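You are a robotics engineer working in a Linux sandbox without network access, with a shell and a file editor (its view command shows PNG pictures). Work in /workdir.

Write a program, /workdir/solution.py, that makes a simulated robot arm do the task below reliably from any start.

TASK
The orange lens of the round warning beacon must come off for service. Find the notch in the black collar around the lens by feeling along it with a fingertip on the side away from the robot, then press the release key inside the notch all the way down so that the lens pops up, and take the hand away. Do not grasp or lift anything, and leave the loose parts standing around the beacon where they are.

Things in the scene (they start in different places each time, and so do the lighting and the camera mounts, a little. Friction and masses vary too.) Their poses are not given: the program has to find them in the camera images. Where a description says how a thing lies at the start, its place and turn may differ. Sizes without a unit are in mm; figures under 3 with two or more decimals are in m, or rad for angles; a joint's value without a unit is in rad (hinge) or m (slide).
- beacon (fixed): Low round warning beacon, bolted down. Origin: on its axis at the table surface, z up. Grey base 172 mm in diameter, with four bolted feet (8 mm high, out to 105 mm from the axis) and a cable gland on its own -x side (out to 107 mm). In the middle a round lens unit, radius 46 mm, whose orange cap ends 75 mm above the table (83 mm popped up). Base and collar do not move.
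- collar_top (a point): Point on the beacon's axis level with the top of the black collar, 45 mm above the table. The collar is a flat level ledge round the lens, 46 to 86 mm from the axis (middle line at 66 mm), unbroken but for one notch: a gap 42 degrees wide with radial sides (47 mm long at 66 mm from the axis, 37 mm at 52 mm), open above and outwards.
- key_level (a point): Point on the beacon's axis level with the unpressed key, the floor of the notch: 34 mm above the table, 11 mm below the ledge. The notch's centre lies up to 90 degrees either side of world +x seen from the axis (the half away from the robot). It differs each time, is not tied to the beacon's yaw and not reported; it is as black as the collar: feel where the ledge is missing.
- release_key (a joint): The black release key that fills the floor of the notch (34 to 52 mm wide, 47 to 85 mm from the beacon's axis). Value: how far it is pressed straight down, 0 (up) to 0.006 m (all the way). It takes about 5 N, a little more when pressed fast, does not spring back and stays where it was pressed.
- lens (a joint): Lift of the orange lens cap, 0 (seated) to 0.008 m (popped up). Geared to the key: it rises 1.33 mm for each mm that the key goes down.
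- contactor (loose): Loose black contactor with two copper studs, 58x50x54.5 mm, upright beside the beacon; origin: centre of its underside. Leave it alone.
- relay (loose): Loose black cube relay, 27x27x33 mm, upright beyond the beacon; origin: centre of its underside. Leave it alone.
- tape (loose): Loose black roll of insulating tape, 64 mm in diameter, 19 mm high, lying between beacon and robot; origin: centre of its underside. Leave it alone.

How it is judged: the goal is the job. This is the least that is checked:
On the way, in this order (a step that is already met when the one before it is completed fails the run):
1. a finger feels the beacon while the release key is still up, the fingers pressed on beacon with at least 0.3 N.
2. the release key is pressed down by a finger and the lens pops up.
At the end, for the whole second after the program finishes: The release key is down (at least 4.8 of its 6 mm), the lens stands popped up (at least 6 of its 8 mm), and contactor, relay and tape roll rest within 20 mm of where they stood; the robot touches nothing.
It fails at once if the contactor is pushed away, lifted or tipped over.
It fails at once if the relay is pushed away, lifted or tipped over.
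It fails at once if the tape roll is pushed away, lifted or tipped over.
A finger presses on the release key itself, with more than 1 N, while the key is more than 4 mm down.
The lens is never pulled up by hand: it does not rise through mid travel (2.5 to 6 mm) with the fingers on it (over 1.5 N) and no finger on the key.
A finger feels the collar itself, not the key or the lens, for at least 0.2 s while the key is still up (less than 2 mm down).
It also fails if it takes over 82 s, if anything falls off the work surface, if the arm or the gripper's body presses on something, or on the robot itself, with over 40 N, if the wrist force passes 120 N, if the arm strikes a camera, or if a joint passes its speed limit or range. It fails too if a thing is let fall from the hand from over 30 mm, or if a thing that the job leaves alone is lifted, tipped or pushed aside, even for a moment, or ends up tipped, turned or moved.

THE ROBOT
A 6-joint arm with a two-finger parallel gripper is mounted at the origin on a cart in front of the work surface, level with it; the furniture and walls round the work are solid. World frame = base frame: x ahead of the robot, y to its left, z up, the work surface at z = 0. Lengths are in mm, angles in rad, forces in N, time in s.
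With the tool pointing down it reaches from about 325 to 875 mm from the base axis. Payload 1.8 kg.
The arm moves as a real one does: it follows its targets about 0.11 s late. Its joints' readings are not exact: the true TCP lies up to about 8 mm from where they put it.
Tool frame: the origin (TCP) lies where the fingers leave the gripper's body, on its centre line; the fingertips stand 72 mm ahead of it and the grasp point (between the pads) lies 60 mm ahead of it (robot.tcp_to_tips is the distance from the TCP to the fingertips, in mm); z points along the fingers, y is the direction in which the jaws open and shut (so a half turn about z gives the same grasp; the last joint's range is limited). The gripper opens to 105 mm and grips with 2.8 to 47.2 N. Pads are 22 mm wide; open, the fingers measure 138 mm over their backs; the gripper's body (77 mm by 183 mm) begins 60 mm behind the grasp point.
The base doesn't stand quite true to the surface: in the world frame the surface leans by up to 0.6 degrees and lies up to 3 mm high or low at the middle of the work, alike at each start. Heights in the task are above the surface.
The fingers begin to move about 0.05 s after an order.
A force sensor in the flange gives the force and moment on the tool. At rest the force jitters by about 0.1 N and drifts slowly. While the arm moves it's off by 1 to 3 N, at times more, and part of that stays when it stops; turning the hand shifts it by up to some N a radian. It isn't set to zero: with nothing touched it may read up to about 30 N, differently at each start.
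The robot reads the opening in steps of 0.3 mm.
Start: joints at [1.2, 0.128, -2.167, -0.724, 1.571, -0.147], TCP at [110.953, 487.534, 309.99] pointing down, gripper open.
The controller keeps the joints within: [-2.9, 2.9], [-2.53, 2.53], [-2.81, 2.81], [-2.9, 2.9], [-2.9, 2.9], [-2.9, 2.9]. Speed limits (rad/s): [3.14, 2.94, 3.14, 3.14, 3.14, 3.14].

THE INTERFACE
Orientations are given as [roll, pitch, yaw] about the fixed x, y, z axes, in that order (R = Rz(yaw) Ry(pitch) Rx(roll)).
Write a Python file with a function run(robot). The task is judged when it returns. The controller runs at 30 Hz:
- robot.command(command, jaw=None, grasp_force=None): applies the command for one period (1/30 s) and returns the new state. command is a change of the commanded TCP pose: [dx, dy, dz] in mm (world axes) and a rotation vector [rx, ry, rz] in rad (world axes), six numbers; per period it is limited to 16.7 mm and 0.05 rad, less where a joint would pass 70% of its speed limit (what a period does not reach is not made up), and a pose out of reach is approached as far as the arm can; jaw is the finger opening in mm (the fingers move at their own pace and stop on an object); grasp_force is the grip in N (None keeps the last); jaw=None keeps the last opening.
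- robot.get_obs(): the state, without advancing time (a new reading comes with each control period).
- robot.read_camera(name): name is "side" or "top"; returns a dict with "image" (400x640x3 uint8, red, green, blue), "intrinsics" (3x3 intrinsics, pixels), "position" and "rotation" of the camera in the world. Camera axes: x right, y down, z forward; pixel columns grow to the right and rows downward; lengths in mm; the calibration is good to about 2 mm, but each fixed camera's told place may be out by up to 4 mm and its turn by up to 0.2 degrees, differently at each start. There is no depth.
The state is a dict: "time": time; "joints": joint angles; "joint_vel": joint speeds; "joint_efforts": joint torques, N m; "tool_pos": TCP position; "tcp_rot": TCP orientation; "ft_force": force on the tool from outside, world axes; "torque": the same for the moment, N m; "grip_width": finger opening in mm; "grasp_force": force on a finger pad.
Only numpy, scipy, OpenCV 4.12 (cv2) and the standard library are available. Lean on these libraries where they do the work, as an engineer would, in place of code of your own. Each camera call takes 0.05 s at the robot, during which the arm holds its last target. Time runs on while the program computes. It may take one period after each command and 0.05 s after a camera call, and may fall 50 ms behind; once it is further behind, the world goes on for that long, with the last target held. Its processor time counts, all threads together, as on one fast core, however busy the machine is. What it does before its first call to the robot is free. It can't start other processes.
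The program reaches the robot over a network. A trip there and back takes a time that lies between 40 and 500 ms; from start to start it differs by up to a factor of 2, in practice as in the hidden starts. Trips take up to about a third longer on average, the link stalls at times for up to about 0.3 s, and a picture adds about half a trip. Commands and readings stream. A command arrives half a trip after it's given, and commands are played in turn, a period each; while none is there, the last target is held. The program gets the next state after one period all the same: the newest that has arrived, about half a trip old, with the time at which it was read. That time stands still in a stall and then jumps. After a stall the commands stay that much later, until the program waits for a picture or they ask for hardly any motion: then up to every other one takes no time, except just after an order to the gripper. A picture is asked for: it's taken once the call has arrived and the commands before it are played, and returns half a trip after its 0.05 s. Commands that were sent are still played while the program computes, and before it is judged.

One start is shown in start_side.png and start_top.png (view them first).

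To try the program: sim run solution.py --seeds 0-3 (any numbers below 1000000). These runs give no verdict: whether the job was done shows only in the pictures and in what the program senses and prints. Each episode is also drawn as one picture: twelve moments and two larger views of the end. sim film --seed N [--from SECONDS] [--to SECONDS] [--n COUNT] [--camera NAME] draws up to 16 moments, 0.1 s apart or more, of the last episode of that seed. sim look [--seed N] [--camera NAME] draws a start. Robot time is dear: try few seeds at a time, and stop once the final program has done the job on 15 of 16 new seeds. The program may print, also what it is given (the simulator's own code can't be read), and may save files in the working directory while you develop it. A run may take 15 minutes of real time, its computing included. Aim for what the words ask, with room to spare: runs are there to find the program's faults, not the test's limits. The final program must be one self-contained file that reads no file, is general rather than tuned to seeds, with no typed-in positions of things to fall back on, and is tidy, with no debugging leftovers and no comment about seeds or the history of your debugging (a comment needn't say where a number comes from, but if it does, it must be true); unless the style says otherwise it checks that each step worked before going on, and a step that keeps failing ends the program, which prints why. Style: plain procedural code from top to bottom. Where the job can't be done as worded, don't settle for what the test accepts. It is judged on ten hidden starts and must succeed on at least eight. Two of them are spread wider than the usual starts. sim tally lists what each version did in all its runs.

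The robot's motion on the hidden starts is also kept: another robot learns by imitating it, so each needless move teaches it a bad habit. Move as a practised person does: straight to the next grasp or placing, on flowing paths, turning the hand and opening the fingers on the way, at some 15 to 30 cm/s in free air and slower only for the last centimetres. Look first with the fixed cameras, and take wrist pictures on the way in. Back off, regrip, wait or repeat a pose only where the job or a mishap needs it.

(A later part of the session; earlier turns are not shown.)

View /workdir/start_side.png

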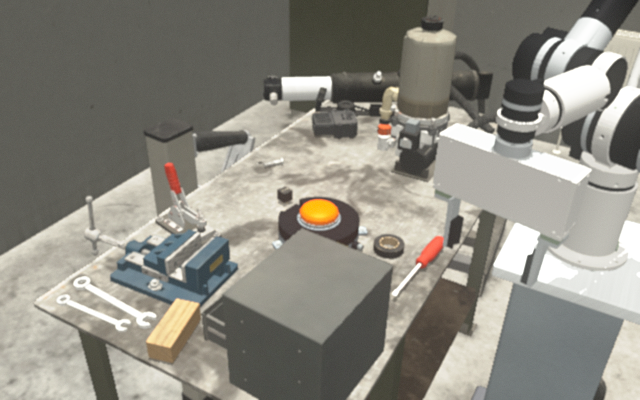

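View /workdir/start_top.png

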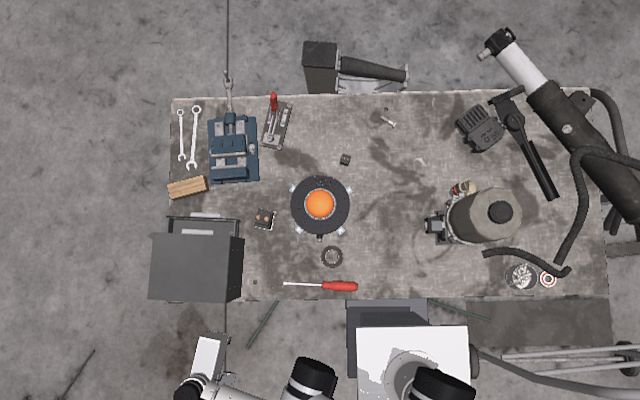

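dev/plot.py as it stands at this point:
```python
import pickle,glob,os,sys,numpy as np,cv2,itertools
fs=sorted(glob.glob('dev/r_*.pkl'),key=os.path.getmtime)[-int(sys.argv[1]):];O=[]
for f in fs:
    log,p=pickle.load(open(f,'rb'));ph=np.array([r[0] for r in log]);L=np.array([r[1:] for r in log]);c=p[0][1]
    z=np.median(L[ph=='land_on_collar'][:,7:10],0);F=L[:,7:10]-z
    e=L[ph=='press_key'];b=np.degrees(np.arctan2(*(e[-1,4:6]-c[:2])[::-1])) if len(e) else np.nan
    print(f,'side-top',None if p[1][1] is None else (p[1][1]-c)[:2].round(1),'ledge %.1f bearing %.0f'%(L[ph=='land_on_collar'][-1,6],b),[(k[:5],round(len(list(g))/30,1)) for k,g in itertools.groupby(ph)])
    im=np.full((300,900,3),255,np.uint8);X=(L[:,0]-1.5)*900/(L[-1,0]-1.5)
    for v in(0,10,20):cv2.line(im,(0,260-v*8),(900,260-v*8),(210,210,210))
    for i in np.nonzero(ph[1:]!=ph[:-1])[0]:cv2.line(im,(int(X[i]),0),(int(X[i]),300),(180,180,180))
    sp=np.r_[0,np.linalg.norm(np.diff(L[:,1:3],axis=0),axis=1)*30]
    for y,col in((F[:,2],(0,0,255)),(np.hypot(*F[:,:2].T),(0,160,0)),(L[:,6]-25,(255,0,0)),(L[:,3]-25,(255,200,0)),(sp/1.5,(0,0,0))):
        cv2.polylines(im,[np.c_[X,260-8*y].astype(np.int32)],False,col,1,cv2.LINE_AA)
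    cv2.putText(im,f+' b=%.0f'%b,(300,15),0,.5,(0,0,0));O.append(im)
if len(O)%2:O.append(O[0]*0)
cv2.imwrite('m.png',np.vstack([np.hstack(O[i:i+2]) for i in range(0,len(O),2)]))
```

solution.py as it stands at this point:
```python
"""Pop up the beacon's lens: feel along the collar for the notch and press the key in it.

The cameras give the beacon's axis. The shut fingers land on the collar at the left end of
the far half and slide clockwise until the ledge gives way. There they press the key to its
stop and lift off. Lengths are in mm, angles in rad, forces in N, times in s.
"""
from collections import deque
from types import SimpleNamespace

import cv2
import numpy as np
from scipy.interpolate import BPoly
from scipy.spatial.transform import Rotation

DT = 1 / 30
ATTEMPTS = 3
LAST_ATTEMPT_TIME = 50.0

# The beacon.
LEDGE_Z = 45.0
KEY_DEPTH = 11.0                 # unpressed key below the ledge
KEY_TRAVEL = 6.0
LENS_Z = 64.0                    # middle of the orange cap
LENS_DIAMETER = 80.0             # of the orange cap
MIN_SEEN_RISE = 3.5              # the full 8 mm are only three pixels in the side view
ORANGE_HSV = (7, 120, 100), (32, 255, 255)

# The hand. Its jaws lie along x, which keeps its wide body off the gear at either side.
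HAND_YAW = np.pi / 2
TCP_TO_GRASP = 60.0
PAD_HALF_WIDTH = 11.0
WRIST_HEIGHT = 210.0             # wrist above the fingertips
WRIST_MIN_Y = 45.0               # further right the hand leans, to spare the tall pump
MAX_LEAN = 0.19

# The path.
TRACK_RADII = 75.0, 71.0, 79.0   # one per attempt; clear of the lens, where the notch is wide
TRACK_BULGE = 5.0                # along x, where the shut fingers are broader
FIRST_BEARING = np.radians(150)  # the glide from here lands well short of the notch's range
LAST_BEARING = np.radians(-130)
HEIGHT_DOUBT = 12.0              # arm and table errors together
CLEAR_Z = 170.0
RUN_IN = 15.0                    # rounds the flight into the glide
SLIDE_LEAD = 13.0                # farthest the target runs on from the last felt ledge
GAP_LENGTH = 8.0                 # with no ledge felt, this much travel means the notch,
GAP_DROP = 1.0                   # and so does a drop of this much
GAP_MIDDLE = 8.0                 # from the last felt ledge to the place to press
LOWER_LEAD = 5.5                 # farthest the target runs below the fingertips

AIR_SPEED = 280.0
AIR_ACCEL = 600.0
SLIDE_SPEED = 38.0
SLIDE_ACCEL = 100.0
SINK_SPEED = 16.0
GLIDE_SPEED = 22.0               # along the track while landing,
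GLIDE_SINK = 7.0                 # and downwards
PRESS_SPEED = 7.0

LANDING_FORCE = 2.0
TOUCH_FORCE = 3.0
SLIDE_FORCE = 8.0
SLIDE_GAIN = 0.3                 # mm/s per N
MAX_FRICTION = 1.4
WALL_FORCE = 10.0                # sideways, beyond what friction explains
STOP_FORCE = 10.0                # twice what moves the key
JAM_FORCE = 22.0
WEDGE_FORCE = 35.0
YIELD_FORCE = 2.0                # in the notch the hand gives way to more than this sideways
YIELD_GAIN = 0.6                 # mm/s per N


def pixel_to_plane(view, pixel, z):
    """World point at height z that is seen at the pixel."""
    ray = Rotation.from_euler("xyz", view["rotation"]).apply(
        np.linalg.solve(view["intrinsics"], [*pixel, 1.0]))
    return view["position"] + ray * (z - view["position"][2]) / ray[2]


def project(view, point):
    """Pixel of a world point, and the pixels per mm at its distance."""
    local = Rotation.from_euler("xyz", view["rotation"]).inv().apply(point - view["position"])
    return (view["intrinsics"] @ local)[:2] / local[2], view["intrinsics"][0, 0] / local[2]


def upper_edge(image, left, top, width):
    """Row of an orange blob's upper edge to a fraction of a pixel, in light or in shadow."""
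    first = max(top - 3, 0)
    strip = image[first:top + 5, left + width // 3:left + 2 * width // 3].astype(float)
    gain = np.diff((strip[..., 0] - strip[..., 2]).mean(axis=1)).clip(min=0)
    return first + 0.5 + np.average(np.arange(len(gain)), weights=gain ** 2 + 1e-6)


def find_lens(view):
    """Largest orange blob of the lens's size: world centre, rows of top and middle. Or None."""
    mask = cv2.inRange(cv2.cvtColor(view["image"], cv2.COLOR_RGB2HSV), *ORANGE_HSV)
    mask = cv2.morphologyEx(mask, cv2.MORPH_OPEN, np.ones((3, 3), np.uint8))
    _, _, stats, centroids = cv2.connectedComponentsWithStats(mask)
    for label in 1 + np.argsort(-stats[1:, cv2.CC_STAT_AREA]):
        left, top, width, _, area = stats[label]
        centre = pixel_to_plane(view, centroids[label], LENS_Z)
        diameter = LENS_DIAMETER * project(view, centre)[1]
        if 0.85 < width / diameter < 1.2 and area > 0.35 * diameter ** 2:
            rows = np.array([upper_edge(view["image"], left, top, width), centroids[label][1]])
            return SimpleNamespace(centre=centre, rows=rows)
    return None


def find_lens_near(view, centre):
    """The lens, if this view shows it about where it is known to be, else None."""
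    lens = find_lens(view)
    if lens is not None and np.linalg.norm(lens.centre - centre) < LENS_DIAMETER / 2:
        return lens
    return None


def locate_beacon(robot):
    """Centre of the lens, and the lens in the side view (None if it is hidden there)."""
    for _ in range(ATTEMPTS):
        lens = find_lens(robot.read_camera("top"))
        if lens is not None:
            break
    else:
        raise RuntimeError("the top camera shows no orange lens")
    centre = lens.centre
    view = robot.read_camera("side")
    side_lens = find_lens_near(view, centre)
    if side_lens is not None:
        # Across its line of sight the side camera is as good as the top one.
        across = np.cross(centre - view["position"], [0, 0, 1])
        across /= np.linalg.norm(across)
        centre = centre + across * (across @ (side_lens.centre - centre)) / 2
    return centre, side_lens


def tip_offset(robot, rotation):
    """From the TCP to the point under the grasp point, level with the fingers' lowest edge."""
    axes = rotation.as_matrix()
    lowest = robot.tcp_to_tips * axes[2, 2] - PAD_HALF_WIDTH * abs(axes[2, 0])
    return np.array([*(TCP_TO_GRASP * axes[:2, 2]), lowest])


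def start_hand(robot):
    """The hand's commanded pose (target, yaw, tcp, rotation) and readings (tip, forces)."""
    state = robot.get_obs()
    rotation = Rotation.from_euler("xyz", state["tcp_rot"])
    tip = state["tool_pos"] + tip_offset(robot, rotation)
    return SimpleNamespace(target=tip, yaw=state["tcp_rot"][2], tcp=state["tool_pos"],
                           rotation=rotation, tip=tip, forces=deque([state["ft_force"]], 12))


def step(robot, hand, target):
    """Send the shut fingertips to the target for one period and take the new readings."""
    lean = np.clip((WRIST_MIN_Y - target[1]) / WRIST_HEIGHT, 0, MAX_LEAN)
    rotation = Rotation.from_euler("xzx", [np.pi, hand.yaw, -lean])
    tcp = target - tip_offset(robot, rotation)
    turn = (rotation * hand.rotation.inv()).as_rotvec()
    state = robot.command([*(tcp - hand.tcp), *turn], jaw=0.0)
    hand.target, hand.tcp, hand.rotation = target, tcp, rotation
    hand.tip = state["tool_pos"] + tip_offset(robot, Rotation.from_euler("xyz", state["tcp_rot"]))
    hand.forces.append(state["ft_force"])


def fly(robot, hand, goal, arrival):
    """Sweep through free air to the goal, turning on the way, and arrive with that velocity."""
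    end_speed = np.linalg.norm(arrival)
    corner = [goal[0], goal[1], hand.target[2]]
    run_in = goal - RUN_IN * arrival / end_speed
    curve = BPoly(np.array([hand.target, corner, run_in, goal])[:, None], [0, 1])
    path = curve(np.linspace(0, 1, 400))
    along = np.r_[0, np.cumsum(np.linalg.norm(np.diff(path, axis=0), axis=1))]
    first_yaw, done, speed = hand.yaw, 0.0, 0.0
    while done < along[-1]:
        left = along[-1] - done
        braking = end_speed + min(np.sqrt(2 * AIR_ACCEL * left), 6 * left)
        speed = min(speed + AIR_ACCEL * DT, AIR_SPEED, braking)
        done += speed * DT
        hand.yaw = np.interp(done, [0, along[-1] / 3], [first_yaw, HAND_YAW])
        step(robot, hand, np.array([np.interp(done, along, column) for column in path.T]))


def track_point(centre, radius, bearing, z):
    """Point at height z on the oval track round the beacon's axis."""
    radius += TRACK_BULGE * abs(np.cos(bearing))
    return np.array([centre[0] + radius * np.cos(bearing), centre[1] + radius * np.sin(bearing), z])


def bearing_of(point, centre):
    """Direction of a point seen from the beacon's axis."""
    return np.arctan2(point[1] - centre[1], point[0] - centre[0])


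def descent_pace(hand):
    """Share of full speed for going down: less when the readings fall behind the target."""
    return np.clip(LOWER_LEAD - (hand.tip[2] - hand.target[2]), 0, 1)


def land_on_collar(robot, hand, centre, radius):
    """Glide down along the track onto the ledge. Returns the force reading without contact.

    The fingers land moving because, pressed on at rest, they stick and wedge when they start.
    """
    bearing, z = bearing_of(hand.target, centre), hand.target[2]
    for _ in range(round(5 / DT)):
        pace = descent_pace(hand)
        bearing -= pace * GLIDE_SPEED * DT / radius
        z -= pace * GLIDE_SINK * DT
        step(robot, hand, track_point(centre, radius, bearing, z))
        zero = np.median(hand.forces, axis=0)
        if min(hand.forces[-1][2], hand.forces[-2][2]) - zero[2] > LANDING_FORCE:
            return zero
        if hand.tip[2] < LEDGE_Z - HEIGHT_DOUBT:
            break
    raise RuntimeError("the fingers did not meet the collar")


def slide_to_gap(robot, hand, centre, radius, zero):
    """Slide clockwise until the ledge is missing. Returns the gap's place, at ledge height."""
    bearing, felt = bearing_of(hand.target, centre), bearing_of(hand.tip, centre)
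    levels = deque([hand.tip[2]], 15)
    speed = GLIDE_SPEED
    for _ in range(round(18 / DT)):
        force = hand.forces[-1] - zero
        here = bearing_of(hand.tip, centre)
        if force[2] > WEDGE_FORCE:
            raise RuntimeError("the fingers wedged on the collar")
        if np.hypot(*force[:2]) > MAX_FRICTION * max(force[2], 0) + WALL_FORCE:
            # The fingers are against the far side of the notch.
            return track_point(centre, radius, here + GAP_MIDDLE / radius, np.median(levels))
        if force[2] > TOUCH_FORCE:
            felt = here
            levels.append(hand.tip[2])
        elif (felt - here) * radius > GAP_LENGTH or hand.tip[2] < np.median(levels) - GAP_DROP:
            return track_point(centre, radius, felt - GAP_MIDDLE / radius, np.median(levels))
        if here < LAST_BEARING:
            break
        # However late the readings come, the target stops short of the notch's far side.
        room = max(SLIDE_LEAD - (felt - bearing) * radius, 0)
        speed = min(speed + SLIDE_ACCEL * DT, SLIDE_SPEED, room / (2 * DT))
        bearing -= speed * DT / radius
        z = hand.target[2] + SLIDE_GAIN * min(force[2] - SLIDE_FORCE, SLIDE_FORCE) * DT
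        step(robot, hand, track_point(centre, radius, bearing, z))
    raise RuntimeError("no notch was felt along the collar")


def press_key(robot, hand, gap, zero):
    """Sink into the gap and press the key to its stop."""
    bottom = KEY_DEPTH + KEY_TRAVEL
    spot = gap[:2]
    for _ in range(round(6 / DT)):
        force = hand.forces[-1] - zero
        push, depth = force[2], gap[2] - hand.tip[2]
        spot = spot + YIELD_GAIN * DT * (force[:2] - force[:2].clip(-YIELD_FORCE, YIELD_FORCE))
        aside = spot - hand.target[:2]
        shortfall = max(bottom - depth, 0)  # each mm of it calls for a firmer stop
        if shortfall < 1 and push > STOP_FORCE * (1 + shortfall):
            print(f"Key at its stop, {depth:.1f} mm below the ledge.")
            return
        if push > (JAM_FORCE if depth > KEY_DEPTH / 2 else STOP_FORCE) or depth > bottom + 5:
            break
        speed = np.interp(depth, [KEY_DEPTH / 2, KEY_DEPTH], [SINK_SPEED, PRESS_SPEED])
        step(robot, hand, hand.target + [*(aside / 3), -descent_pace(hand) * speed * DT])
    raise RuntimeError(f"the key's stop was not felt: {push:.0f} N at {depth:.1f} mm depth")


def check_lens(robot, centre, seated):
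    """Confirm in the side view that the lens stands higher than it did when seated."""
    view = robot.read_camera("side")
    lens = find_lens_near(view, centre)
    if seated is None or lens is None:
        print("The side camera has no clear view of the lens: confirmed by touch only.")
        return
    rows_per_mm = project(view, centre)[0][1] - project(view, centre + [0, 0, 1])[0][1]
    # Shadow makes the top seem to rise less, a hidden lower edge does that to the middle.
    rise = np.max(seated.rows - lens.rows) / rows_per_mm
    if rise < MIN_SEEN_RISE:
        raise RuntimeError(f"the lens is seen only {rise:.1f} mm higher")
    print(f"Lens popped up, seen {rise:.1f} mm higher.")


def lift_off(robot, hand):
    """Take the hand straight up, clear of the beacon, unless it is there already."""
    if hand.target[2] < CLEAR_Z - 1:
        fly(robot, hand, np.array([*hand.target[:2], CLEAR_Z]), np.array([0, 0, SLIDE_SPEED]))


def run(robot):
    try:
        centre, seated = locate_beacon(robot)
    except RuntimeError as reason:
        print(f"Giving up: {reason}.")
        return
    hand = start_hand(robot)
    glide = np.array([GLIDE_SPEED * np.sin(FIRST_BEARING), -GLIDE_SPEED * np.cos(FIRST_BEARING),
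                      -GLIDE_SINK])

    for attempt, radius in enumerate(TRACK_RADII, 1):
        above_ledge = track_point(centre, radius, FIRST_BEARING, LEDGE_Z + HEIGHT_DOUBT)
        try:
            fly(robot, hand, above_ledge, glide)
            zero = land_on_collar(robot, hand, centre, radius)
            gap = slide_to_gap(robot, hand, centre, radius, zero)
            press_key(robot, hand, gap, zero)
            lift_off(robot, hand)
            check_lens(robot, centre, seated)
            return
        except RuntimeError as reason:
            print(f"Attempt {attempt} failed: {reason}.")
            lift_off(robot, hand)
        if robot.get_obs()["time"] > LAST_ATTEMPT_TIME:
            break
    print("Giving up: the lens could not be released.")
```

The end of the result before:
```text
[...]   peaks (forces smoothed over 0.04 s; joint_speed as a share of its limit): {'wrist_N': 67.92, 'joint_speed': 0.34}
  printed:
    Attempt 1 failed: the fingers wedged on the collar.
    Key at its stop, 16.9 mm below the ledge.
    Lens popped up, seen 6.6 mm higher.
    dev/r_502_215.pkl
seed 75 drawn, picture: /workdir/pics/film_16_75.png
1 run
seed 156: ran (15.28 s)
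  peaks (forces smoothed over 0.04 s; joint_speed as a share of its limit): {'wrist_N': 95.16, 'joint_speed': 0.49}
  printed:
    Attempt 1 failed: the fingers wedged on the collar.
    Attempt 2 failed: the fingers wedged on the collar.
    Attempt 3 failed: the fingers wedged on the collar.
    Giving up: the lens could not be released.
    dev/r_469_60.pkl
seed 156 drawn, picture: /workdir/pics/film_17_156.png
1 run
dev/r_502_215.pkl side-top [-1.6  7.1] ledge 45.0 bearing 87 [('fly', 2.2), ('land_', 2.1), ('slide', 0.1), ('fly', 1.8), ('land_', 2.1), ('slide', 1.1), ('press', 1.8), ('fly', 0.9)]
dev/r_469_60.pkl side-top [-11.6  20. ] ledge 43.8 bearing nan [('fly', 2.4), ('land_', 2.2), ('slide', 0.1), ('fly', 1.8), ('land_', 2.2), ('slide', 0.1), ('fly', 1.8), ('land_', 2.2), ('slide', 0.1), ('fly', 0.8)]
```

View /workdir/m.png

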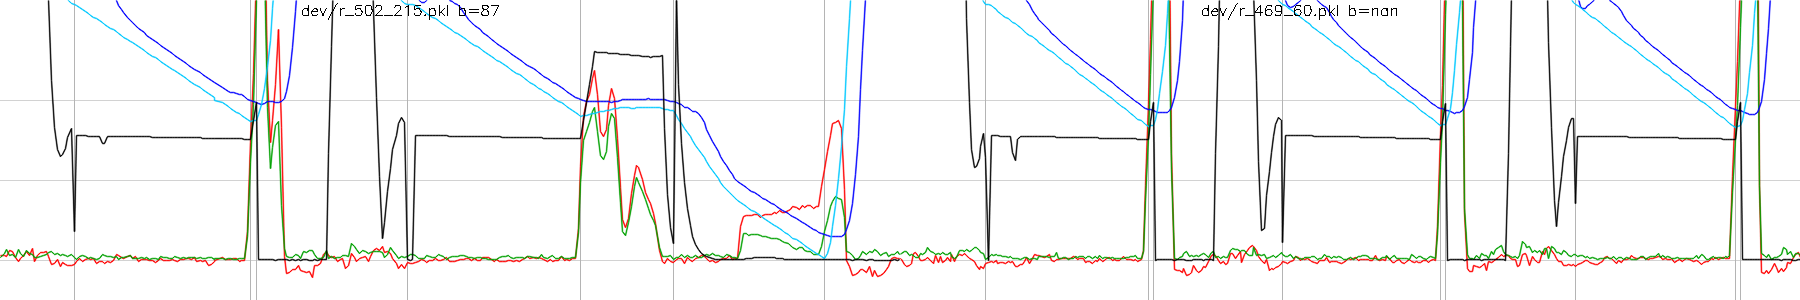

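```bash
cd /workdir; python3 - <<'E'
import pickle,numpy as np
np.set_printoptions(suppress=True,linewidth=220,precision=2)
for f,k,n in(('469_60',0,14),('502_215',1,36)):
    log,p=pickle.load(open(f'dev/r_{f}.pkl','rb'));i=[j for j in range(1,len(log)) if log[j][0]=='slide_to_gap'!=log[j-1][0]][k];print(f,np.round(log[i][11:17],3))
    for r in log[i-8:i+n]:
        a=np.array(r[2:]);print(r[0][:5],'%.2f'%r[1],a[:3],a[3:6],(a[6:9]-log[100][8:11]).round(1),((a[9:14]-log[i-8][11:16])*1e3).round(1),(np.r_[np.sin(a[15]),a[16]]*1e3).round(1))
# planar kinematics fit
L=np.array([r[2:] for r in log]);q=L[:,9:15];t=L[:,3:6]
r=t[:,0]*np.cos(q[:,0])+t[:,1]*np.sin(q[:,0])
from scipy.optimize import least_squares
def res(x):
    a=q[:,1];b=q[:,1]-q[:,2];c=b+q[:,3]
    return np.r_[x[0]*np.sin(a)+x[1]*np.sin(b)+x[2]-r, x[0]*np.cos(a)+x[1]*np.cos(b)+x[3]-t[:,2]]
s=least_squares(res,[400,300,200,0]);print(s.x,np.std(s.fun))
E
```

```text
469_60 [ 0.13  0.69 -2.47 -1.59  1.57 -1.44]
land_ 4.68 [433.06 128.16  43.32] [429.88 127.09  45.33] [-0.9  0.1  0.2] [0. 0. 0. 0. 0.] [ 0.3 -2.1]
land_ 4.72 [433.75 128.46  43.08] [430.56 127.43  45.1 ] [-0.8 -0.2  0.2] [0.6 0.9 2.4 1.5 0. ] [ 0.3 -2.1]
land_ 4.75 [434.45 128.76  42.85] [431.24 127.76  44.87] [-0.9  0.2  0.3] [1.1 1.8 4.8 3.  0. ] [ 0.3 -2.1]
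land_ 4.78 [435.15 129.04  42.62] [431.92 128.08  44.63] [-0.6 -0.2  0.1] [ 1.6  2.6  7.2  4.6 -0. ] [ 0.3 -2.1]
land_ 4.83 [435.85 129.32  42.38] [432.78 128.48  44.34] [-0.4 -0.2  0.3] [ 2.3  3.8 10.2  6.5 -0. ] [ 0.3 -2.1]
land_ 4.86 [436.55 129.6   42.15] [433.48 128.78  44.11] [-1.4 -0.3  1.4] [ 2.8  4.6 12.6  8.  -0. ] [ 0.3 -2.1]
land_ 4.88 [437.26 129.86  41.92] [433.93 128.95  44.  ] [-7.4 -2.5  9.6] [ 3.1  5.2 14.2  8.9 -0.2] [ 0.4 -2. ]
land_ 4.92 [437.97 130.12  41.68] [434.54 129.2   43.87] [-14.9  -5.5  19.6] [ 3.6  5.9 16.1  9.7 -0.4] [ 0.8 -1.7]
slide 4.95 [438.78 130.41  41.76] [434.73 129.29  43.78] [-21.9  -8.6  27.8] [ 3.9  6.2 16.8 10.3 -0.7] [ 0.7 -1.5]
slide 4.99 [439.71 130.73  41.84] [434.82 129.37  43.63] [-32.3 -13.2  41.8] [ 4.2  6.4 17.5 11.2 -1.1] [ 0.3 -1.1]
fly 5.03 [439.71 130.73  42.51] [434.88 129.39  43.54] [-39.5 -14.9  50.7] [ 4.4  6.5 18.  12.  -1.5] [-0.  -0.6]
fly 5.05 [439.71 130.73  43.84] [434.92 129.41  43.48] [-45.4 -16.5  58.2] [ 4.6  6.4 18.4 13.  -1.8] [-0.4 -0.2]
fly 5.08 [439.71 130.73  45.84] [435.22 129.52  43.45] [-45.  -16.6  60.6] [ 4.9  6.3 19.6 14.4 -2.2] [-0.5  0.2]
fly 5.12 [439.71 130.73  48.51] [436.11 129.84  43.5 ] [-40.4 -15.3  56.1] [ 5.3  6.3 22.4 16.8 -2.1] [-0.2  0. ]
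fly 5.16 [439.71 130.73  51.84] [436.61 130.    43.44] [-45.4 -15.7  65.7] [ 5.6  6.2 24.3 19.3 -2.1] [-0.6  0.1]
fly 5.19 [439.71 130.73  55.84] [436.62 130.02  43.45] [-40.7 -16.3  63.1] [ 5.7  5.  25.1 22.7 -2.3] [-1.9  0.4]
fly 5.22 [439.71 130.73  60.51] [436.54 130.    43.69] [-24.4 -13.6  39.5] [ 5.6  1.9 26.4 29.6 -2.2] [-4.5  0.7]
fly 5.25 [439.71 130.73  65.84] [436.53 130.06  44.04] [-6.9 -9.3 13.5] [ 5.6 -2.  28.1 38.1 -1.9] [-7.5  0.8]
fly 5.29 [439.71 130.73  71.84] [436.38 130.49  45.26] [-0.3 -0.2 -1. ] [  5.7 -11.7  31.2  56.8   0.1] [-13.6  -0.4]
fly 5.33 [439.71 130.73  78.51] [436.23 130.5   47.43] [-0.3  0.  -1.1] [  5.7 -22.9  32.4  72.5   0.1] [-16.8  -0. ]
fly 5.35 [439.71 130.73  85.84] [436.14 130.49  49.81] [-0.1  0.2 -1.1] [  5.7 -33.6  32.7  84.9   0.1] [-18.2   0.1]
fly 5.39 [439.71 130.73  93.84] [435.99 130.47  54.99] [-0.1  0.3 -1.4] [  5.7 -55.6  33.  108.7   0.1] [-19.7   0.3]
502_215 [ 0.41  0.72 -2.17 -1.32  1.57 -1.17]
land_ 8.18 [467.74 279.98  44.63] [464.9  279.05  46.53] [ 0.2 -0.6  0.5] [0. 0. 0. 0. 0.] [ 0.2 -2.4]
land_ 8.22 [468.43 280.3   44.4 ] [465.58 279.41  46.3 ] [ 0.1 -0.5  0. ] [ 0.1  1.3  2.5  1.2 -0. ] [ 0.2 -2.4]
land_ 8.25 [469.12 280.61  44.17] [466.26 279.75  46.07] [-0.2 -0.3  0. ] [ 0.2  2.5  5.   2.5 -0. ] [ 0.2 -2.4]
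land_ 8.28 [469.81 280.91  43.93] [466.94 280.09  45.83] [-0.1 -0.6 -0.1] [0.3 3.8 7.5 3.7 0. ] [ 0.2 -2.4]
land_ 8.32 [470.51 281.21  43.7 ] [467.62 280.42  45.6 ] [-0.3 -0.6  0.2] [ 0.3  5.1 10.1  5.   0. ] [ 0.2 -2.4]
land_ 8.35 [471.21 281.5   43.47] [468.31 280.74  45.36] [-0.3 -0.6  0.3] [ 0.4  6.4 12.6  6.2  0. ] [ 0.2 -2.4]
land_ 8.38 [471.91 281.78  43.23] [468.98 281.05  45.14] [-3.2 -1.7  3.9] [ 0.4  7.6 15.   7.4 -0. ] [ 0.2 -2.4]
land_ 8.42 [472.62 282.06  43.  ] [469.61 281.34  45.01] [-9.  -4.3 11.7] [ 0.5  8.6 17.1  8.3 -0.1] [ 0.4 -2.4]
slide 8.45 [473.43 282.36  43.04] [470.16 281.61  44.91] [-13.6  -6.7  17.9] [ 0.6  9.5 19.   9.  -0.1] [ 0.7 -2.5]
slide 8.48 [474.36 282.7   43.12] [470.73 281.88  44.86] [-14.6  -7.2  19.8] [ 0.6 10.2 20.9  9.9 -0.1] [ 1.  -2.6]
slide 8.52 [475.4  283.05  43.2 ] [471.38 282.19  44.84] [-15.6  -7.7  20.7] [ 0.7 11.  23.  11.  -0.1] [ 1.2 -2.7]
slide 8.55 [476.55 283.43  43.28] [472.05 282.49  44.79] [-16.9  -8.3  22.7] [ 0.7 11.7 25.4 12.6 -0.1] [ 1.3 -2.7]
slide 8.58 [477.79 283.81  43.36] [472.74 282.8   44.76] [-17.4  -8.4  23.7] [ 0.7 12.3 28.  14.6 -0.1] [ 1.2 -2.7]
slide 8.62 [479.04 284.17  43.44] [473.57 283.16  44.77] [-14.8  -6.9  20.7] [ 0.7 12.9 31.  17.1 -0.1] [ 1.1 -2.7]
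slide 8.65 [480.3  284.5   43.52] [474.55 283.58  44.79] [-12.1  -5.5  16.1] [ 0.7 13.6 34.5 20.1 -0. ] [ 0.9 -2.7]
slide 8.68 [481.56 284.81  43.6 ] [475.6  284.04  44.8 ] [-11.5  -5.4  15.4] [ 0.7 14.4 38.4 23.4 -0. ] [ 0.7 -2.6]
slide 8.72 [482.82 285.1   43.67] [476.67 284.5   44.79] [-12.3  -6.1  16.3] [ 0.7 15.3 42.4 26.8 -0. ] [ 0.5 -2.5]
slide 8.75 [484.08 285.36  43.75] [477.69 284.94  44.76] [-15.3  -7.   19.3] [ 0.7 16.1 46.2 30.1 -0. ] [ 0.2 -2.4]
slide 8.78 [485.35 285.61  43.83] [478.66 285.36  44.73] [-17.   -7.4  21.4] [ 0.7 16.9 49.9 33.5  0. ] [-0.2 -2.2]
slide 8.82 [486.63 285.82  43.91] [479.68 285.8   44.76] [-16.4  -7.1  20.2] [ 0.7 17.6 53.7 36.8  0. ] [-0.4 -2.2]
slide 8.85 [487.9  286.02  43.99] [480.85 286.29  44.85] [-11.9  -5.4  15.2] [ 0.7 18.4 57.8 40.   0. ] [-0.4 -2.2]
slide 8.88 [489.18 286.19  44.06] [482.2  286.86  44.98] [-6.6 -3.5  9.1] [ 0.7 19.4 62.4 43.2 -0. ] [-0.  -2.3]
slide 8.92 [490.45 286.34  44.07] [483.58 287.45  45.07] [-3.3 -1.9  5.1] [ 0.7 20.5 67.1 46.6  0. ] [ 0.2 -2.4]
slide 8.95 [491.73 286.46  44.04] [484.91 288.02  45.11] [-2.9 -1.6  4.1] [ 0.7 21.6 71.7 49.8 -0. ] [ 0.4 -2.5]
slide 8.98 [493.01 286.56  44.  ] [486.11 288.53  45.1 ] [-4.3 -2.3  5.1] [ 0.7 22.8 76.  52.9 -0. ] [ 0.4 -2.5]
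slide 9.02 [494.29 286.64  43.97] [487.17 289.    45.07] [-6.1 -3.2  8.3] [ 0.7 23.8 79.9 56.   0. ] [ 0.3 -2.5]
slide 9.05 [495.57 286.69  43.97] [488.15 289.42  45.04] [-8.4 -4.3 10.6] [ 0.7 24.7 83.6 58.9  0. ] [ 0.1 -2.4]
slide 9.08 [496.85 286.72  44.  ] [489.13 289.84  45.03] [-9.5 -4.6 11.9] [ 0.7 25.6 87.2 61.8  0. ] [-0.  -2.3]
slide 9.11 [498.12 286.73  44.04] [489.89 290.17  45.05] [-9.  -4.4 11.5] [ 0.7 26.3 90.  63.9  0. ] [-0.  -2.3]
slide 9.15 [499.4  286.72  44.07] [491.22 290.74  45.09] [-7.9 -4.  10. ] [ 0.7 27.5 94.7 67.4 -0. ] [ 0.  -2.3]
slide 9.18 [500.67 286.68  44.09] [492.33 291.21  45.12] [-7.  -3.3  8.4] [ 0.7 28.5 98.6 70.2 -0. ] [ 0.1 -2.4]
slide 9.22 [501.94 286.62  44.1 ] [493.43 291.68  45.13] [-6.  -3.   7.6] [  0.7  29.5 102.6  73.1  -0. ] [ 0.2 -2.4]
slide 9.25 [503.21 286.58  44.09] [494.5  292.13  45.12] [-5.1 -2.9  7.1] [  0.7  30.6 106.4  75.9  -0. ] [ 0.2 -2.4]
slide 9.28 [504.48 286.65  44.08] [495.54 292.58  45.1 ] [-4.6 -2.4  5.8] [  0.7  31.7 110.2  78.7  -0. ] [ 0.1 -2.4]
slide 9.31 [505.75 286.7   44.06] [496.36 292.83  45.08] [-4.3 -1.1  4.5] [  0.5  32.5 113.   80.7   0.1] [ 0.  -2.5]
slide 9.35 [507.02 286.73  44.02] [497.92 292.99  45.06] [-1.6 -0.7  1.2] [ -0.4  33.8 117.8  84.1   0.1] [ 0.1 -2.4]
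slide 9.38 [508.3  286.73  43.96] [499.36 292.9   45.04] [-0.4 -0.  -0.1] [ -1.5  35.  121.8  86.8   0. ] [ 0.2 -2.4]
slide 9.42 [509.12 286.72  43.87] [500.93 292.59  45.01] [-0.5 -0.1 -0.4] [ -3.   36.3 125.8  89.5   0. ] [ 0.2 -2.4]
slide 9.45 [509.53 286.71  43.79] [502.57 292.1   44.94] [-0.4 -0.1  0.2] [ -4.9  37.5 129.7  92.2   0. ] [ 0.2 -2.4]
slide 9.48 [509.73 286.71  43.71] [504.21 291.51  44.87] [-0.4  0.1 -0.2] [ -7.   38.8 133.6  94.8  -0. ] [ 0.2 -2.4]
slide 9.52 [509.84 286.71  43.63] [505.74 290.88  44.78] [-0.1 -0.5 -0.3] [ -9.   40.  136.9  96.9  -0. ] [ 0.2 -2.4]
press 9.55 [508.19 286.69  43.1 ] [507.   290.25  44.66] [-0.4 -0.2  0.1] [-10.8  41.1 139.6  98.5  -0. ] [ 0.2 -2.4]
press 9.58 [507.1  286.69  42.56] [507.94 289.66  44.53] [ 0.2 -0.1  0.2] [-12.4  41.9 141.4  99.6  -0. ] [ 0.2 -2.4]
press 9.62 [506.37 286.68  42.03] [508.54 289.14  44.39] [ 0.6 -0.4  0.2] [-13.6  42.5 142.3  99.9  -0. ] [ 0.2 -2.4]
[393.1  322.28 204.06  62.64] 1.319552655297665
```

```bash
cd /workdir; python3 - <<'E'
s=open('solution.py').read()
def rep(a,b):
    global s
    assert s.count(a)==1,a
    s=s.replace(a,b)
def block(a,b,new):
    global s
    s=s[:s.index(a)]+new+(s[s.index(b):] if b else '')
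block("The cameras give",'"""\nfrom coll','''The cameras give the beacon's axis. The shut fingers land on the far half of the collar and
stroke along it until the ledge gives way. There they press the key to its stop and lift off.
Lengths are in mm, angles in rad, forces in N, times in s.
''')
rep("ATTEMPTS = 3\nLAST_ATTEMPT_TIME = 50.0","LOOKS = 3\nLAST_STROKE_TIME = 55.0")
rep("range(ATTEMPTS)","range(LOOKS)")
rep("LENS_Z = 64.0","LENS_Z = 60.0")
block("WRIST_HEIGHT","AIR_SPEED =",'''LEAN_Y = 65.0, -5.0              # over this range it leans left, to keep the wrist off the pump
MAX_LEAN = 0.19

# Strokes, tried in turn: start (from the collar's point farthest from the robot), sense
# (+1 is anticlockwise) and track radius. None pushes straight away from the robot, because
# friction then wedges the fingers. The track clears the lens and meets the notch where it is wide.
STROKES = [(np.radians(64), -1, 75.0), (np.radians(-10), 1, 75.0),
           (np.radians(35), -1, 72.0), (np.radians(-35), 1, 78.0)]
TRACK_BULGE = 5.0                # along x, where the shut fingers are broader
END_BEARING = np.radians(130)
HEIGHT_DOUBT = 12.0              # arm and table errors together
FIRST_REACH = 6.0                # below the ledge: the first landing stops short of the key
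CLEAR_Z = 170.0
RUN_IN = 12.0                    # rounds the flight into the glide
LANDING_RELIEF = 0.6             # takes back part of what the target sinks before contact is felt
MIN_FELT = 5.0                   # length of ledge to be felt before a gap is believed
SLIDE_LEAD = 13.0                # farthest the target runs on from the last felt ledge
GAP_LENGTH = 8.0                 # with no ledge felt, this much travel means the notch,
GAP_DROP = 1.0                   # and so does a drop of this much
GAP_MIDDLE = 9.0                 # from the last felt ledge to the place to press
LOWER_LEAD = 5.5                 # farthest the target runs below the fingertips

''')
rep("GLIDE_SPEED = 22.0","GLIDE_SPEED = 10.0")
rep("SLIDE_ACCEL = 100.0","SLIDE_ACCEL = 50.0")
rep("WEDGE_FORCE = 35.0","WEDGE_FORCE = 40.0")
rep("    lean = np.clip((WRIST_MIN_Y - target[1]) / WRIST_HEIGHT, 0, MAX_LEAN)\n","    lean = MAX_LEAN * np.cos(np.interp(target[1], LEAN_Y[::-1], [0, np.pi / 2])) ** 2\n")
rep('''    corner = [goal[0], goal[1], hand.target[2]]
    run_in = goal - RUN_IN * arrival / end_speed
    curve = BPoly(np.array([hand.target, corner, run_in, goal])[:, None], [0, 1])
    path = curve(np.linspace(0, 1, 400))
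''','''    start = hand.target
    span = np.linalg.norm((goal - start)[:2])
    height = max(start[2], np.interp(span, [0, 2 * LENS_DIAMETER], [LENS_Z, CLEAR_Z]))
    controls = [start, [*start[:2], height], [*goal[:2], height],
                goal - RUN_IN * arrival / end_speed, goal]
    path = BPoly(np.array(controls)[:, None], [0, 1])(np.linspace(0, 1, 400))
''')
block("def land_on_collar","def check_lens",'''def land_on_collar(robot, hand, track, lowest):
    """Fly in and glide down onto the ledge. Returns the force reading without contact.

    The fingers land moving because, pressed on at rest, they stick and then hop.
    """
    bearing, z = track.start, LEDGE_Z + HEIGHT_DOUBT
    heading = track.sense * np.array([-np.sin(bearing), np.cos(bearing)])
    fly(robot, hand, track_point(track, bearing, z), np.r_[GLIDE_SPEED * heading, -GLIDE_SINK])
    for _ in range(round(5 / DT)):
        pace = descent_pace(hand)
        bearing += track.sense * pace * GLIDE_SPEED * DT / track.radius
        z -= pace * GLIDE_SINK * DT
        step(robot, hand, track_point(track, bearing, z))
        zero = np.median(hand.forces, axis=0)
        before, force = hand.forces[-2] - zero, hand.forces[-1] - zero
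        if min(before[2], force[2]) > LANDING_FORCE:
            step(robot, hand, hand.target + np.r_[GLIDE_SPEED * DT * heading, LANDING_RELIEF])
            return zero
        if hand.tip[2] < lowest or against_wall(force):
            break
    raise RuntimeError("there was no ledge to land on")


def slide_to_gap(robot, hand, track, zero, landing):
    """Slide on until the ledge is missing. Returns the gap's place, at ledge height."""
    mm_per_rad = track.sense * track.radius
    bearing, felt = bearing_of(hand.target, track), bearing_of(hand.tip, track)
    levels = deque([hand.tip[2]], 15)
    speed = GLIDE_SPEED
    for _ in range(round(15 / DT)):
        force = hand.forces[-1] - zero
        here = bearing_of(hand.tip, track)
        gap = None
        if force[2] > WEDGE_FORCE:
            raise RuntimeError("the fingers wedged on the collar")
        if against_wall(force):
            gap = here - GAP_MIDDLE / mm_per_rad
        elif force[2] > TOUCH_FORCE:
            felt = here
            levels.append(hand.tip[2])
        elif (here - felt) * mm_per_rad > GAP_LENGTH or hand.tip[2] < np.median(levels) - GAP_DROP:
            gap = felt + GAP_MIDDLE / mm_per_rad
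        if gap is not None:
            if (felt - landing) * mm_per_rad < MIN_FELT:
                raise RuntimeError("too little ledge was felt after landing")
            return track_point(track, gap, np.median(levels))
        if track.sense * here > END_BEARING:
            break
        # However late the readings come, the target never runs far across the notch.
        room = max(SLIDE_LEAD - (bearing - felt) * mm_per_rad, 0)
        speed = min(speed + SLIDE_ACCEL * DT, SLIDE_SPEED, room / (2 * DT))
        bearing += speed * DT / mm_per_rad
        z = hand.target[2] + SLIDE_GAIN * min(force[2] - SLIDE_FORCE, SLIDE_FORCE) * DT
        step(robot, hand, track_point(track, bearing, z))
    raise RuntimeError("no notch was felt on this side")


def press_key(robot, hand, gap, zero):
    """Sink into the gap and press the key to its stop. False if there is ledge after all."""
    bottom = KEY_DEPTH + KEY_TRAVEL
    spot, sliding_z = gap[:2], hand.target[2]
    for _ in range(round(5 / DT)):
        force = hand.forces[-1] - zero
        push, depth = force[2], gap[2] - hand.tip[2]
        shortfall = max(bottom - depth, 0)  # the more is missing, the firmer the stop must be
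        if shortfall < 1 and push > STOP_FORCE * (1 + shortfall):
            print(f"Key at its stop, {depth:.1f} mm below the ledge.")
            return True
        if push > SLIDE_FORCE and depth < KEY_DEPTH / 4:
            step(robot, hand, np.r_[hand.target[:2], sliding_z])
            return False
        if push > JAM_FORCE or depth > bottom + 5:
            break
        spot = spot + YIELD_GAIN * DT * (force[:2] - force[:2].clip(-YIELD_FORCE, YIELD_FORCE))
        aside = (spot - hand.target[:2]) / 3
        speed = np.interp(depth, [KEY_DEPTH / 2, KEY_DEPTH], [SINK_SPEED, PRESS_SPEED])
        step(robot, hand, hand.target + np.r_[aside, -descent_pace(hand) * speed * DT])
    raise RuntimeError(f"the key's stop was not felt: {push:.0f} N at {depth:.1f} mm depth")


''')
block("def track_point","def descent_pace",'''def track_point(track, bearing, z):
    """Point at height z on the oval track round the beacon's axis."""
    radius = track.radius + TRACK_BULGE * abs(np.cos(bearing))
    return np.r_[track.axis + radius * np.array([np.cos(bearing), np.sin(bearing)]), z]


def bearing_of(point, track):
    """Direction of a point seen from the beacon's axis."""
    return np.arctan2(point[1] - track.axis[1], point[0] - track.axis[0])


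def against_wall(force):
    """Whether the sideways force is more than sliding on the ledge can explain."""
    return np.hypot(*force[:2]) > MAX_FRICTION * max(force[2], 0) + WALL_FORCE


''')
block("    glide = np.array",None,'''    farthest = np.arctan2(centre[1], centre[0])

    for number, (start, sense, radius) in enumerate(STROKES, 1):
        track = SimpleNamespace(axis=centre[:2], start=farthest + start, sense=sense, radius=radius)
        lowest = LEDGE_Z - (FIRST_REACH if number == 1 else HEIGHT_DOUBT)
        try:
            zero = land_on_collar(robot, hand, track, lowest)
            landing = bearing_of(hand.tip, track)
            for _ in range(MAX_GAPS):
                gap = slide_to_gap(robot, hand, track, zero, landing)
                if press_key(robot, hand, gap, zero):
                    break
            else:
                raise RuntimeError("the fingers keep losing the ledge where there is no notch")
            lift_off(robot, hand)
            check_lens(robot, centre, seated)
            return
        except RuntimeError as reason:
            print(f"Stroke {number}: {reason}.")
        if robot.get_obs()["time"] > LAST_STROKE_TIME:
            break
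    lift_off(robot, hand)
    print("Giving up: no stroke released the lens.")
''')
rep("LOOKS = 3\n","LOOKS = 3\nMAX_GAPS = 3                     # tried per stroke\n")
open('solution.py','w').write(s)
E
cat solution.py dev/tail.py > dev/t.py; for s in 156 151 26 75; do sim run dev/t.py --seeds $s; done; python3 dev/plot.py 4
```

View /workdir/m.png

```text
seed 156: ran (12.87 s)
  peaks (forces smoothed over 0.04 s; joint_speed as a share of its limit): {'wrist_N': 33.55, 'joint_speed': 0.31}
  printed:
    Key at its stop, 17.5 mm below the ledge.
    Lens popped up, seen 7.7 mm higher.
    dev/r_470_59.pkl
seed 156 drawn, picture: /workdir/pics/film_18_156.png
1 run
seed 151: ran (22.15 s)
  peaks (forces smoothed over 0.04 s; joint_speed as a share of its limit): {'wrist_N': 56.02, 'joint_speed': 0.35}
  printed:
    Stroke 1: too little ledge was felt after landing.
    Stroke 2: the fingers wedged on the collar.
    Stroke 3: too little ledge was felt after landing.
    Stroke 4: too little ledge was felt after landing.
    Giving up: no stroke released the lens.
    dev/r_443_81.pkl
seed 151 drawn, picture: /workdir/pics/film_19_151.png
1 run
seed 26: ran (21.5 s)
  peaks (forces smoothed over 0.04 s; joint_speed as a share of its limit): {'wrist_N': 22.14, 'joint_speed': 0.27}
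  printed:
    Stroke 1: there was no ledge to land on.
    Stroke 2: too little ledge was felt after landing.
    Stroke 3: too little ledge was felt after landing.
    Key at its stop, 16.8 mm below the ledge.
    Lens popped up, seen 6.4 mm higher.
    dev/r_638_241.pkl
seed 26 drawn, picture: /workdir/pics/film_20_26.png
1 run
seed 75: ran (25.56 s)
  peaks (forces smoothed over 0.04 s; joint_speed as a share of its limit): {'wrist_N': 26.82, 'joint_speed': 0.35}
  printed:
    Stroke 1: no notch was felt on this side.
    Key at its stop, 17.3 mm below the ledge.
    Lens popped up, seen 6.5 mm higher.
    dev/r_502_215.pkl
seed 75 drawn, picture: /workdir/pics/film_21_75.png
1 run
dev/r_470_59.pkl side-top [-9.4 13.7] ledge 44.7 bearing -44 [('fly', 2.6), ('land_', 2.1), ('slide', 3.8), ('press', 1.8), ('fly', 0.9)]
dev/r_443_81.pkl side-top [ 1.3 -1.3] ledge 44.5 bearing 121 [('fly', 2.5), ('land_', 2.1), ('slide', 0.5), ('fly', 1.0), ('land_', 2.1), ('slide', 4.1), ('press', 0.3), ('slide', 0.0), ('fly', 1.1), ('land_', 2.1), ('slide', 0.5), ('fly', 0.9), ('land_', 2.1), ('slide', 0.5), ('fly', 0.8)]
dev/r_638_241.pkl side-top [1.1 2.7] ledge 47.9 bearing 60 [('fly', 2.7), ('land_', 2.9), ('fly', 1.0), ('land_', 1.6), ('slide', 0.6), ('fly', 0.7), ('land_', 1.7), ('slide', 0.5), ('fly', 1.0), ('land_', 1.7), ('slide', 2.5), ('press', 2.1), ('fly', 0.9)]
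dev/r_502_215.pkl side-top [0.9 1.4] ledge 46.1 bearing 81 [('fly', 2.3), ('land_', 2.1), ('slide', 10.7), ('fly', 1.4), ('land_', 2.0), ('slide', 2.3), ('press', 2.1), ('fly', 0.9)]
```

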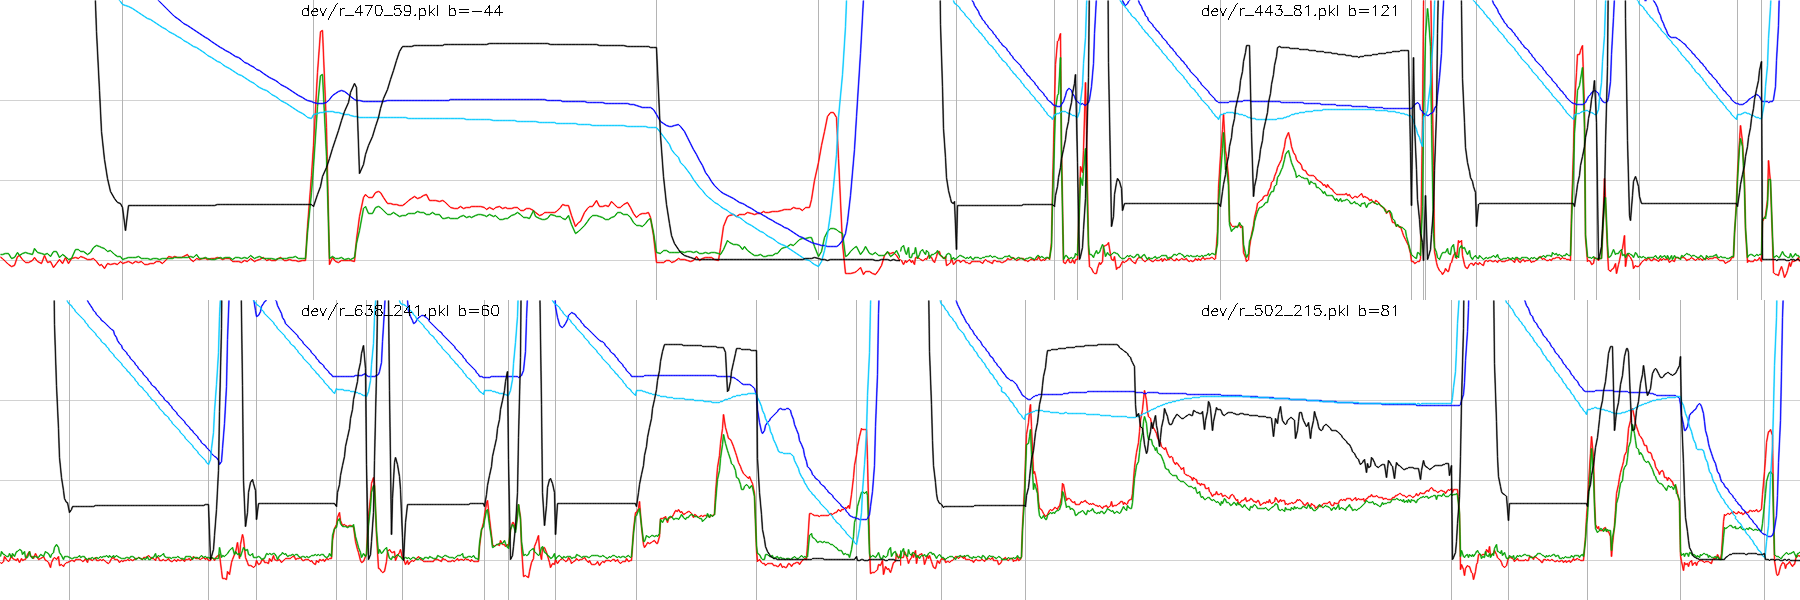

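```bash
cd /workdir; python3 - <<'E'
s=open('solution.py').read()
def rep(a,b):
    global s
    assert s.count(a)==1,a
    s=s.replace(a,b)
def block(a,b,new):
    global s
    s=s[:s.index(a)]+new+(s[s.index(b):] if b else '')
block("LANDING_RELIEF =","GAP_MIDDLE =",'''MIN_FELT_TIME = 0.25             # on the ledge before a gap is believed
SLIDE_LEAD = 13.0                # farthest the target runs ahead of the sliding fingertips
GAP_DROP = 1.2                   # sinking this far below the ledge untouched means the notch
''')
rep("            step(robot, hand, hand.target + np.r_[GLIDE_SPEED * DT * heading, LANDING_RELIEF])\n","")
rep("GLIDE_SINK = 7.0                 # and downwards","GLIDE_SINK = 14.0                # and downwards,\nTOUCH_SINK = 4.5                 # slowing to this where the ledge is expected")
rep("        z -= pace * GLIDE_SINK * DT\n","        z -= pace * np.interp(z - LEDGE_Z, [2, HEIGHT_DOUBT], [TOUCH_SINK, GLIDE_SINK]) * DT\n")
rep("def slide_to_gap(robot, hand, track, zero, landing)","def slide_to_gap(robot, hand, track, zero)")
rep("track, zero, landing)","track, zero)")
rep("            landing = bearing_of(hand.tip, track)\n","")
rep("        gap = None\n","        touching, gap = force[2] > TOUCH_FORCE, None\n")
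rep("        elif force[2] > TOUCH_FORCE:\n            felt = here\n","        elif touching:\n            felt = here\n            track.felt_time += DT\n")
rep("(here - felt) * mm_per_rad > GAP_LENGTH or ","")
rep("(felt - landing) * mm_per_rad < MIN_FELT:","track.felt_time < MIN_FELT_TIME:")
rep("max(SLIDE_LEAD - (bearing","max((SLIDE_LEAD if touching else GAP_MIDDLE) - (bearing")
rep("start=farthest + start, sense=sense, radius=radius)","start=farthest + start, sense=sense,\n                                radius=radius, felt_time=0.0)")
rep("np.radians(130)","np.radians(120)")
open('solution.py','w').write(s)
E
cat solution.py dev/tail.py > dev/t.py; for s in 151 26 64 122; do sim run dev/t.py --seeds $s; done; python3 dev/plot.py 4
```

View /workdir/m.png

```text
seed 151: ran (21.97 s)
  peaks (forces smoothed over 0.04 s; joint_speed as a share of its limit): {'wrist_N': 81.28, 'joint_speed': 0.35}
  printed:
    Stroke 1: the fingers wedged on the collar.
    Stroke 2: no notch was felt on this side.
    Key at its stop, 17.3 mm below the ledge.
    Lens popped up, seen 6.6 mm higher.
    dev/r_443_81.pkl
seed 151 drawn, picture: /workdir/pics/film_22_151.png
1 run
seed 26: ran (14.93 s)
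  peaks (forces smoothed over 0.04 s; joint_speed as a share of its limit): {'wrist_N': 25.38, 'joint_speed': 0.27}
  printed:
    Stroke 1: there was no ledge to land on.
    Key at its stop, 17.0 mm below the ledge.
    Lens popped up, seen 6.4 mm higher.
    dev/r_638_241.pkl
seed 26 drawn, picture: /workdir/pics/film_23_26.png
1 run
seed 64: ran (9.68 s)
  peaks (forces smoothed over 0.04 s; joint_speed as a share of its limit): {'wrist_N': 39.74, 'joint_speed': 0.3}
  printed:
    Key at its stop, 17.1 mm below the ledge.
    Lens popped up, seen 6.1 mm higher.
    dev/r_505_226.pkl
seed 64 drawn, picture: /workdir/pics/film_24_64.png
1 run
seed 122: ran (12.97 s)
  peaks (forces smoothed over 0.04 s; joint_speed as a share of its limit): {'wrist_N': 80.76, 'joint_speed': 0.31}
  printed:
    Stroke 1: the fingers wedged on the collar.
    Key at its stop, 17.0 mm below the ledge.
    Lens popped up, seen 6.5 mm higher.
    dev/r_446_65.pkl
seed 122 drawn, picture: /workdir/pics/film_25_122.png
1 run
dev/r_443_81.pkl side-top [ 1.3 -1.3] ledge 44.7 bearing -20 [('fly', 2.4), ('land_', 2.2), ('slide', 0.2), ('fly', 1.0), ('land_', 2.1), ('slide', 4.2), ('fly', 1.1), ('land_', 2.1), ('slide', 2.4), ('press', 1.8), ('fly', 0.9)]
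dev/r_638_241.pkl side-top [1.1 2.7] ledge 48.0 bearing 64 [('fly', 2.7), ('land_', 3.3), ('fly', 0.9), ('land_', 1.4), ('slide', 2.1), ('press', 1.9), ('fly', 0.9)]
dev/r_505_226.pkl side-top [-8.1 -0. ] ledge 45.6 bearing 61 [('fly', 2.3), ('land_', 2.0), ('slide', 0.9), ('press', 1.8), ('fly', 0.9)]
dev/r_446_65.pkl side-top [ 4.7 -4.5] ledge 44.7 bearing 23 [('fly', 2.5), ('land_', 2.2), ('slide', 0.2), ('fly', 1.0), ('land_', 2.2), ('slide', 0.7), ('press', 1.7), ('fly', 0.9)]
```

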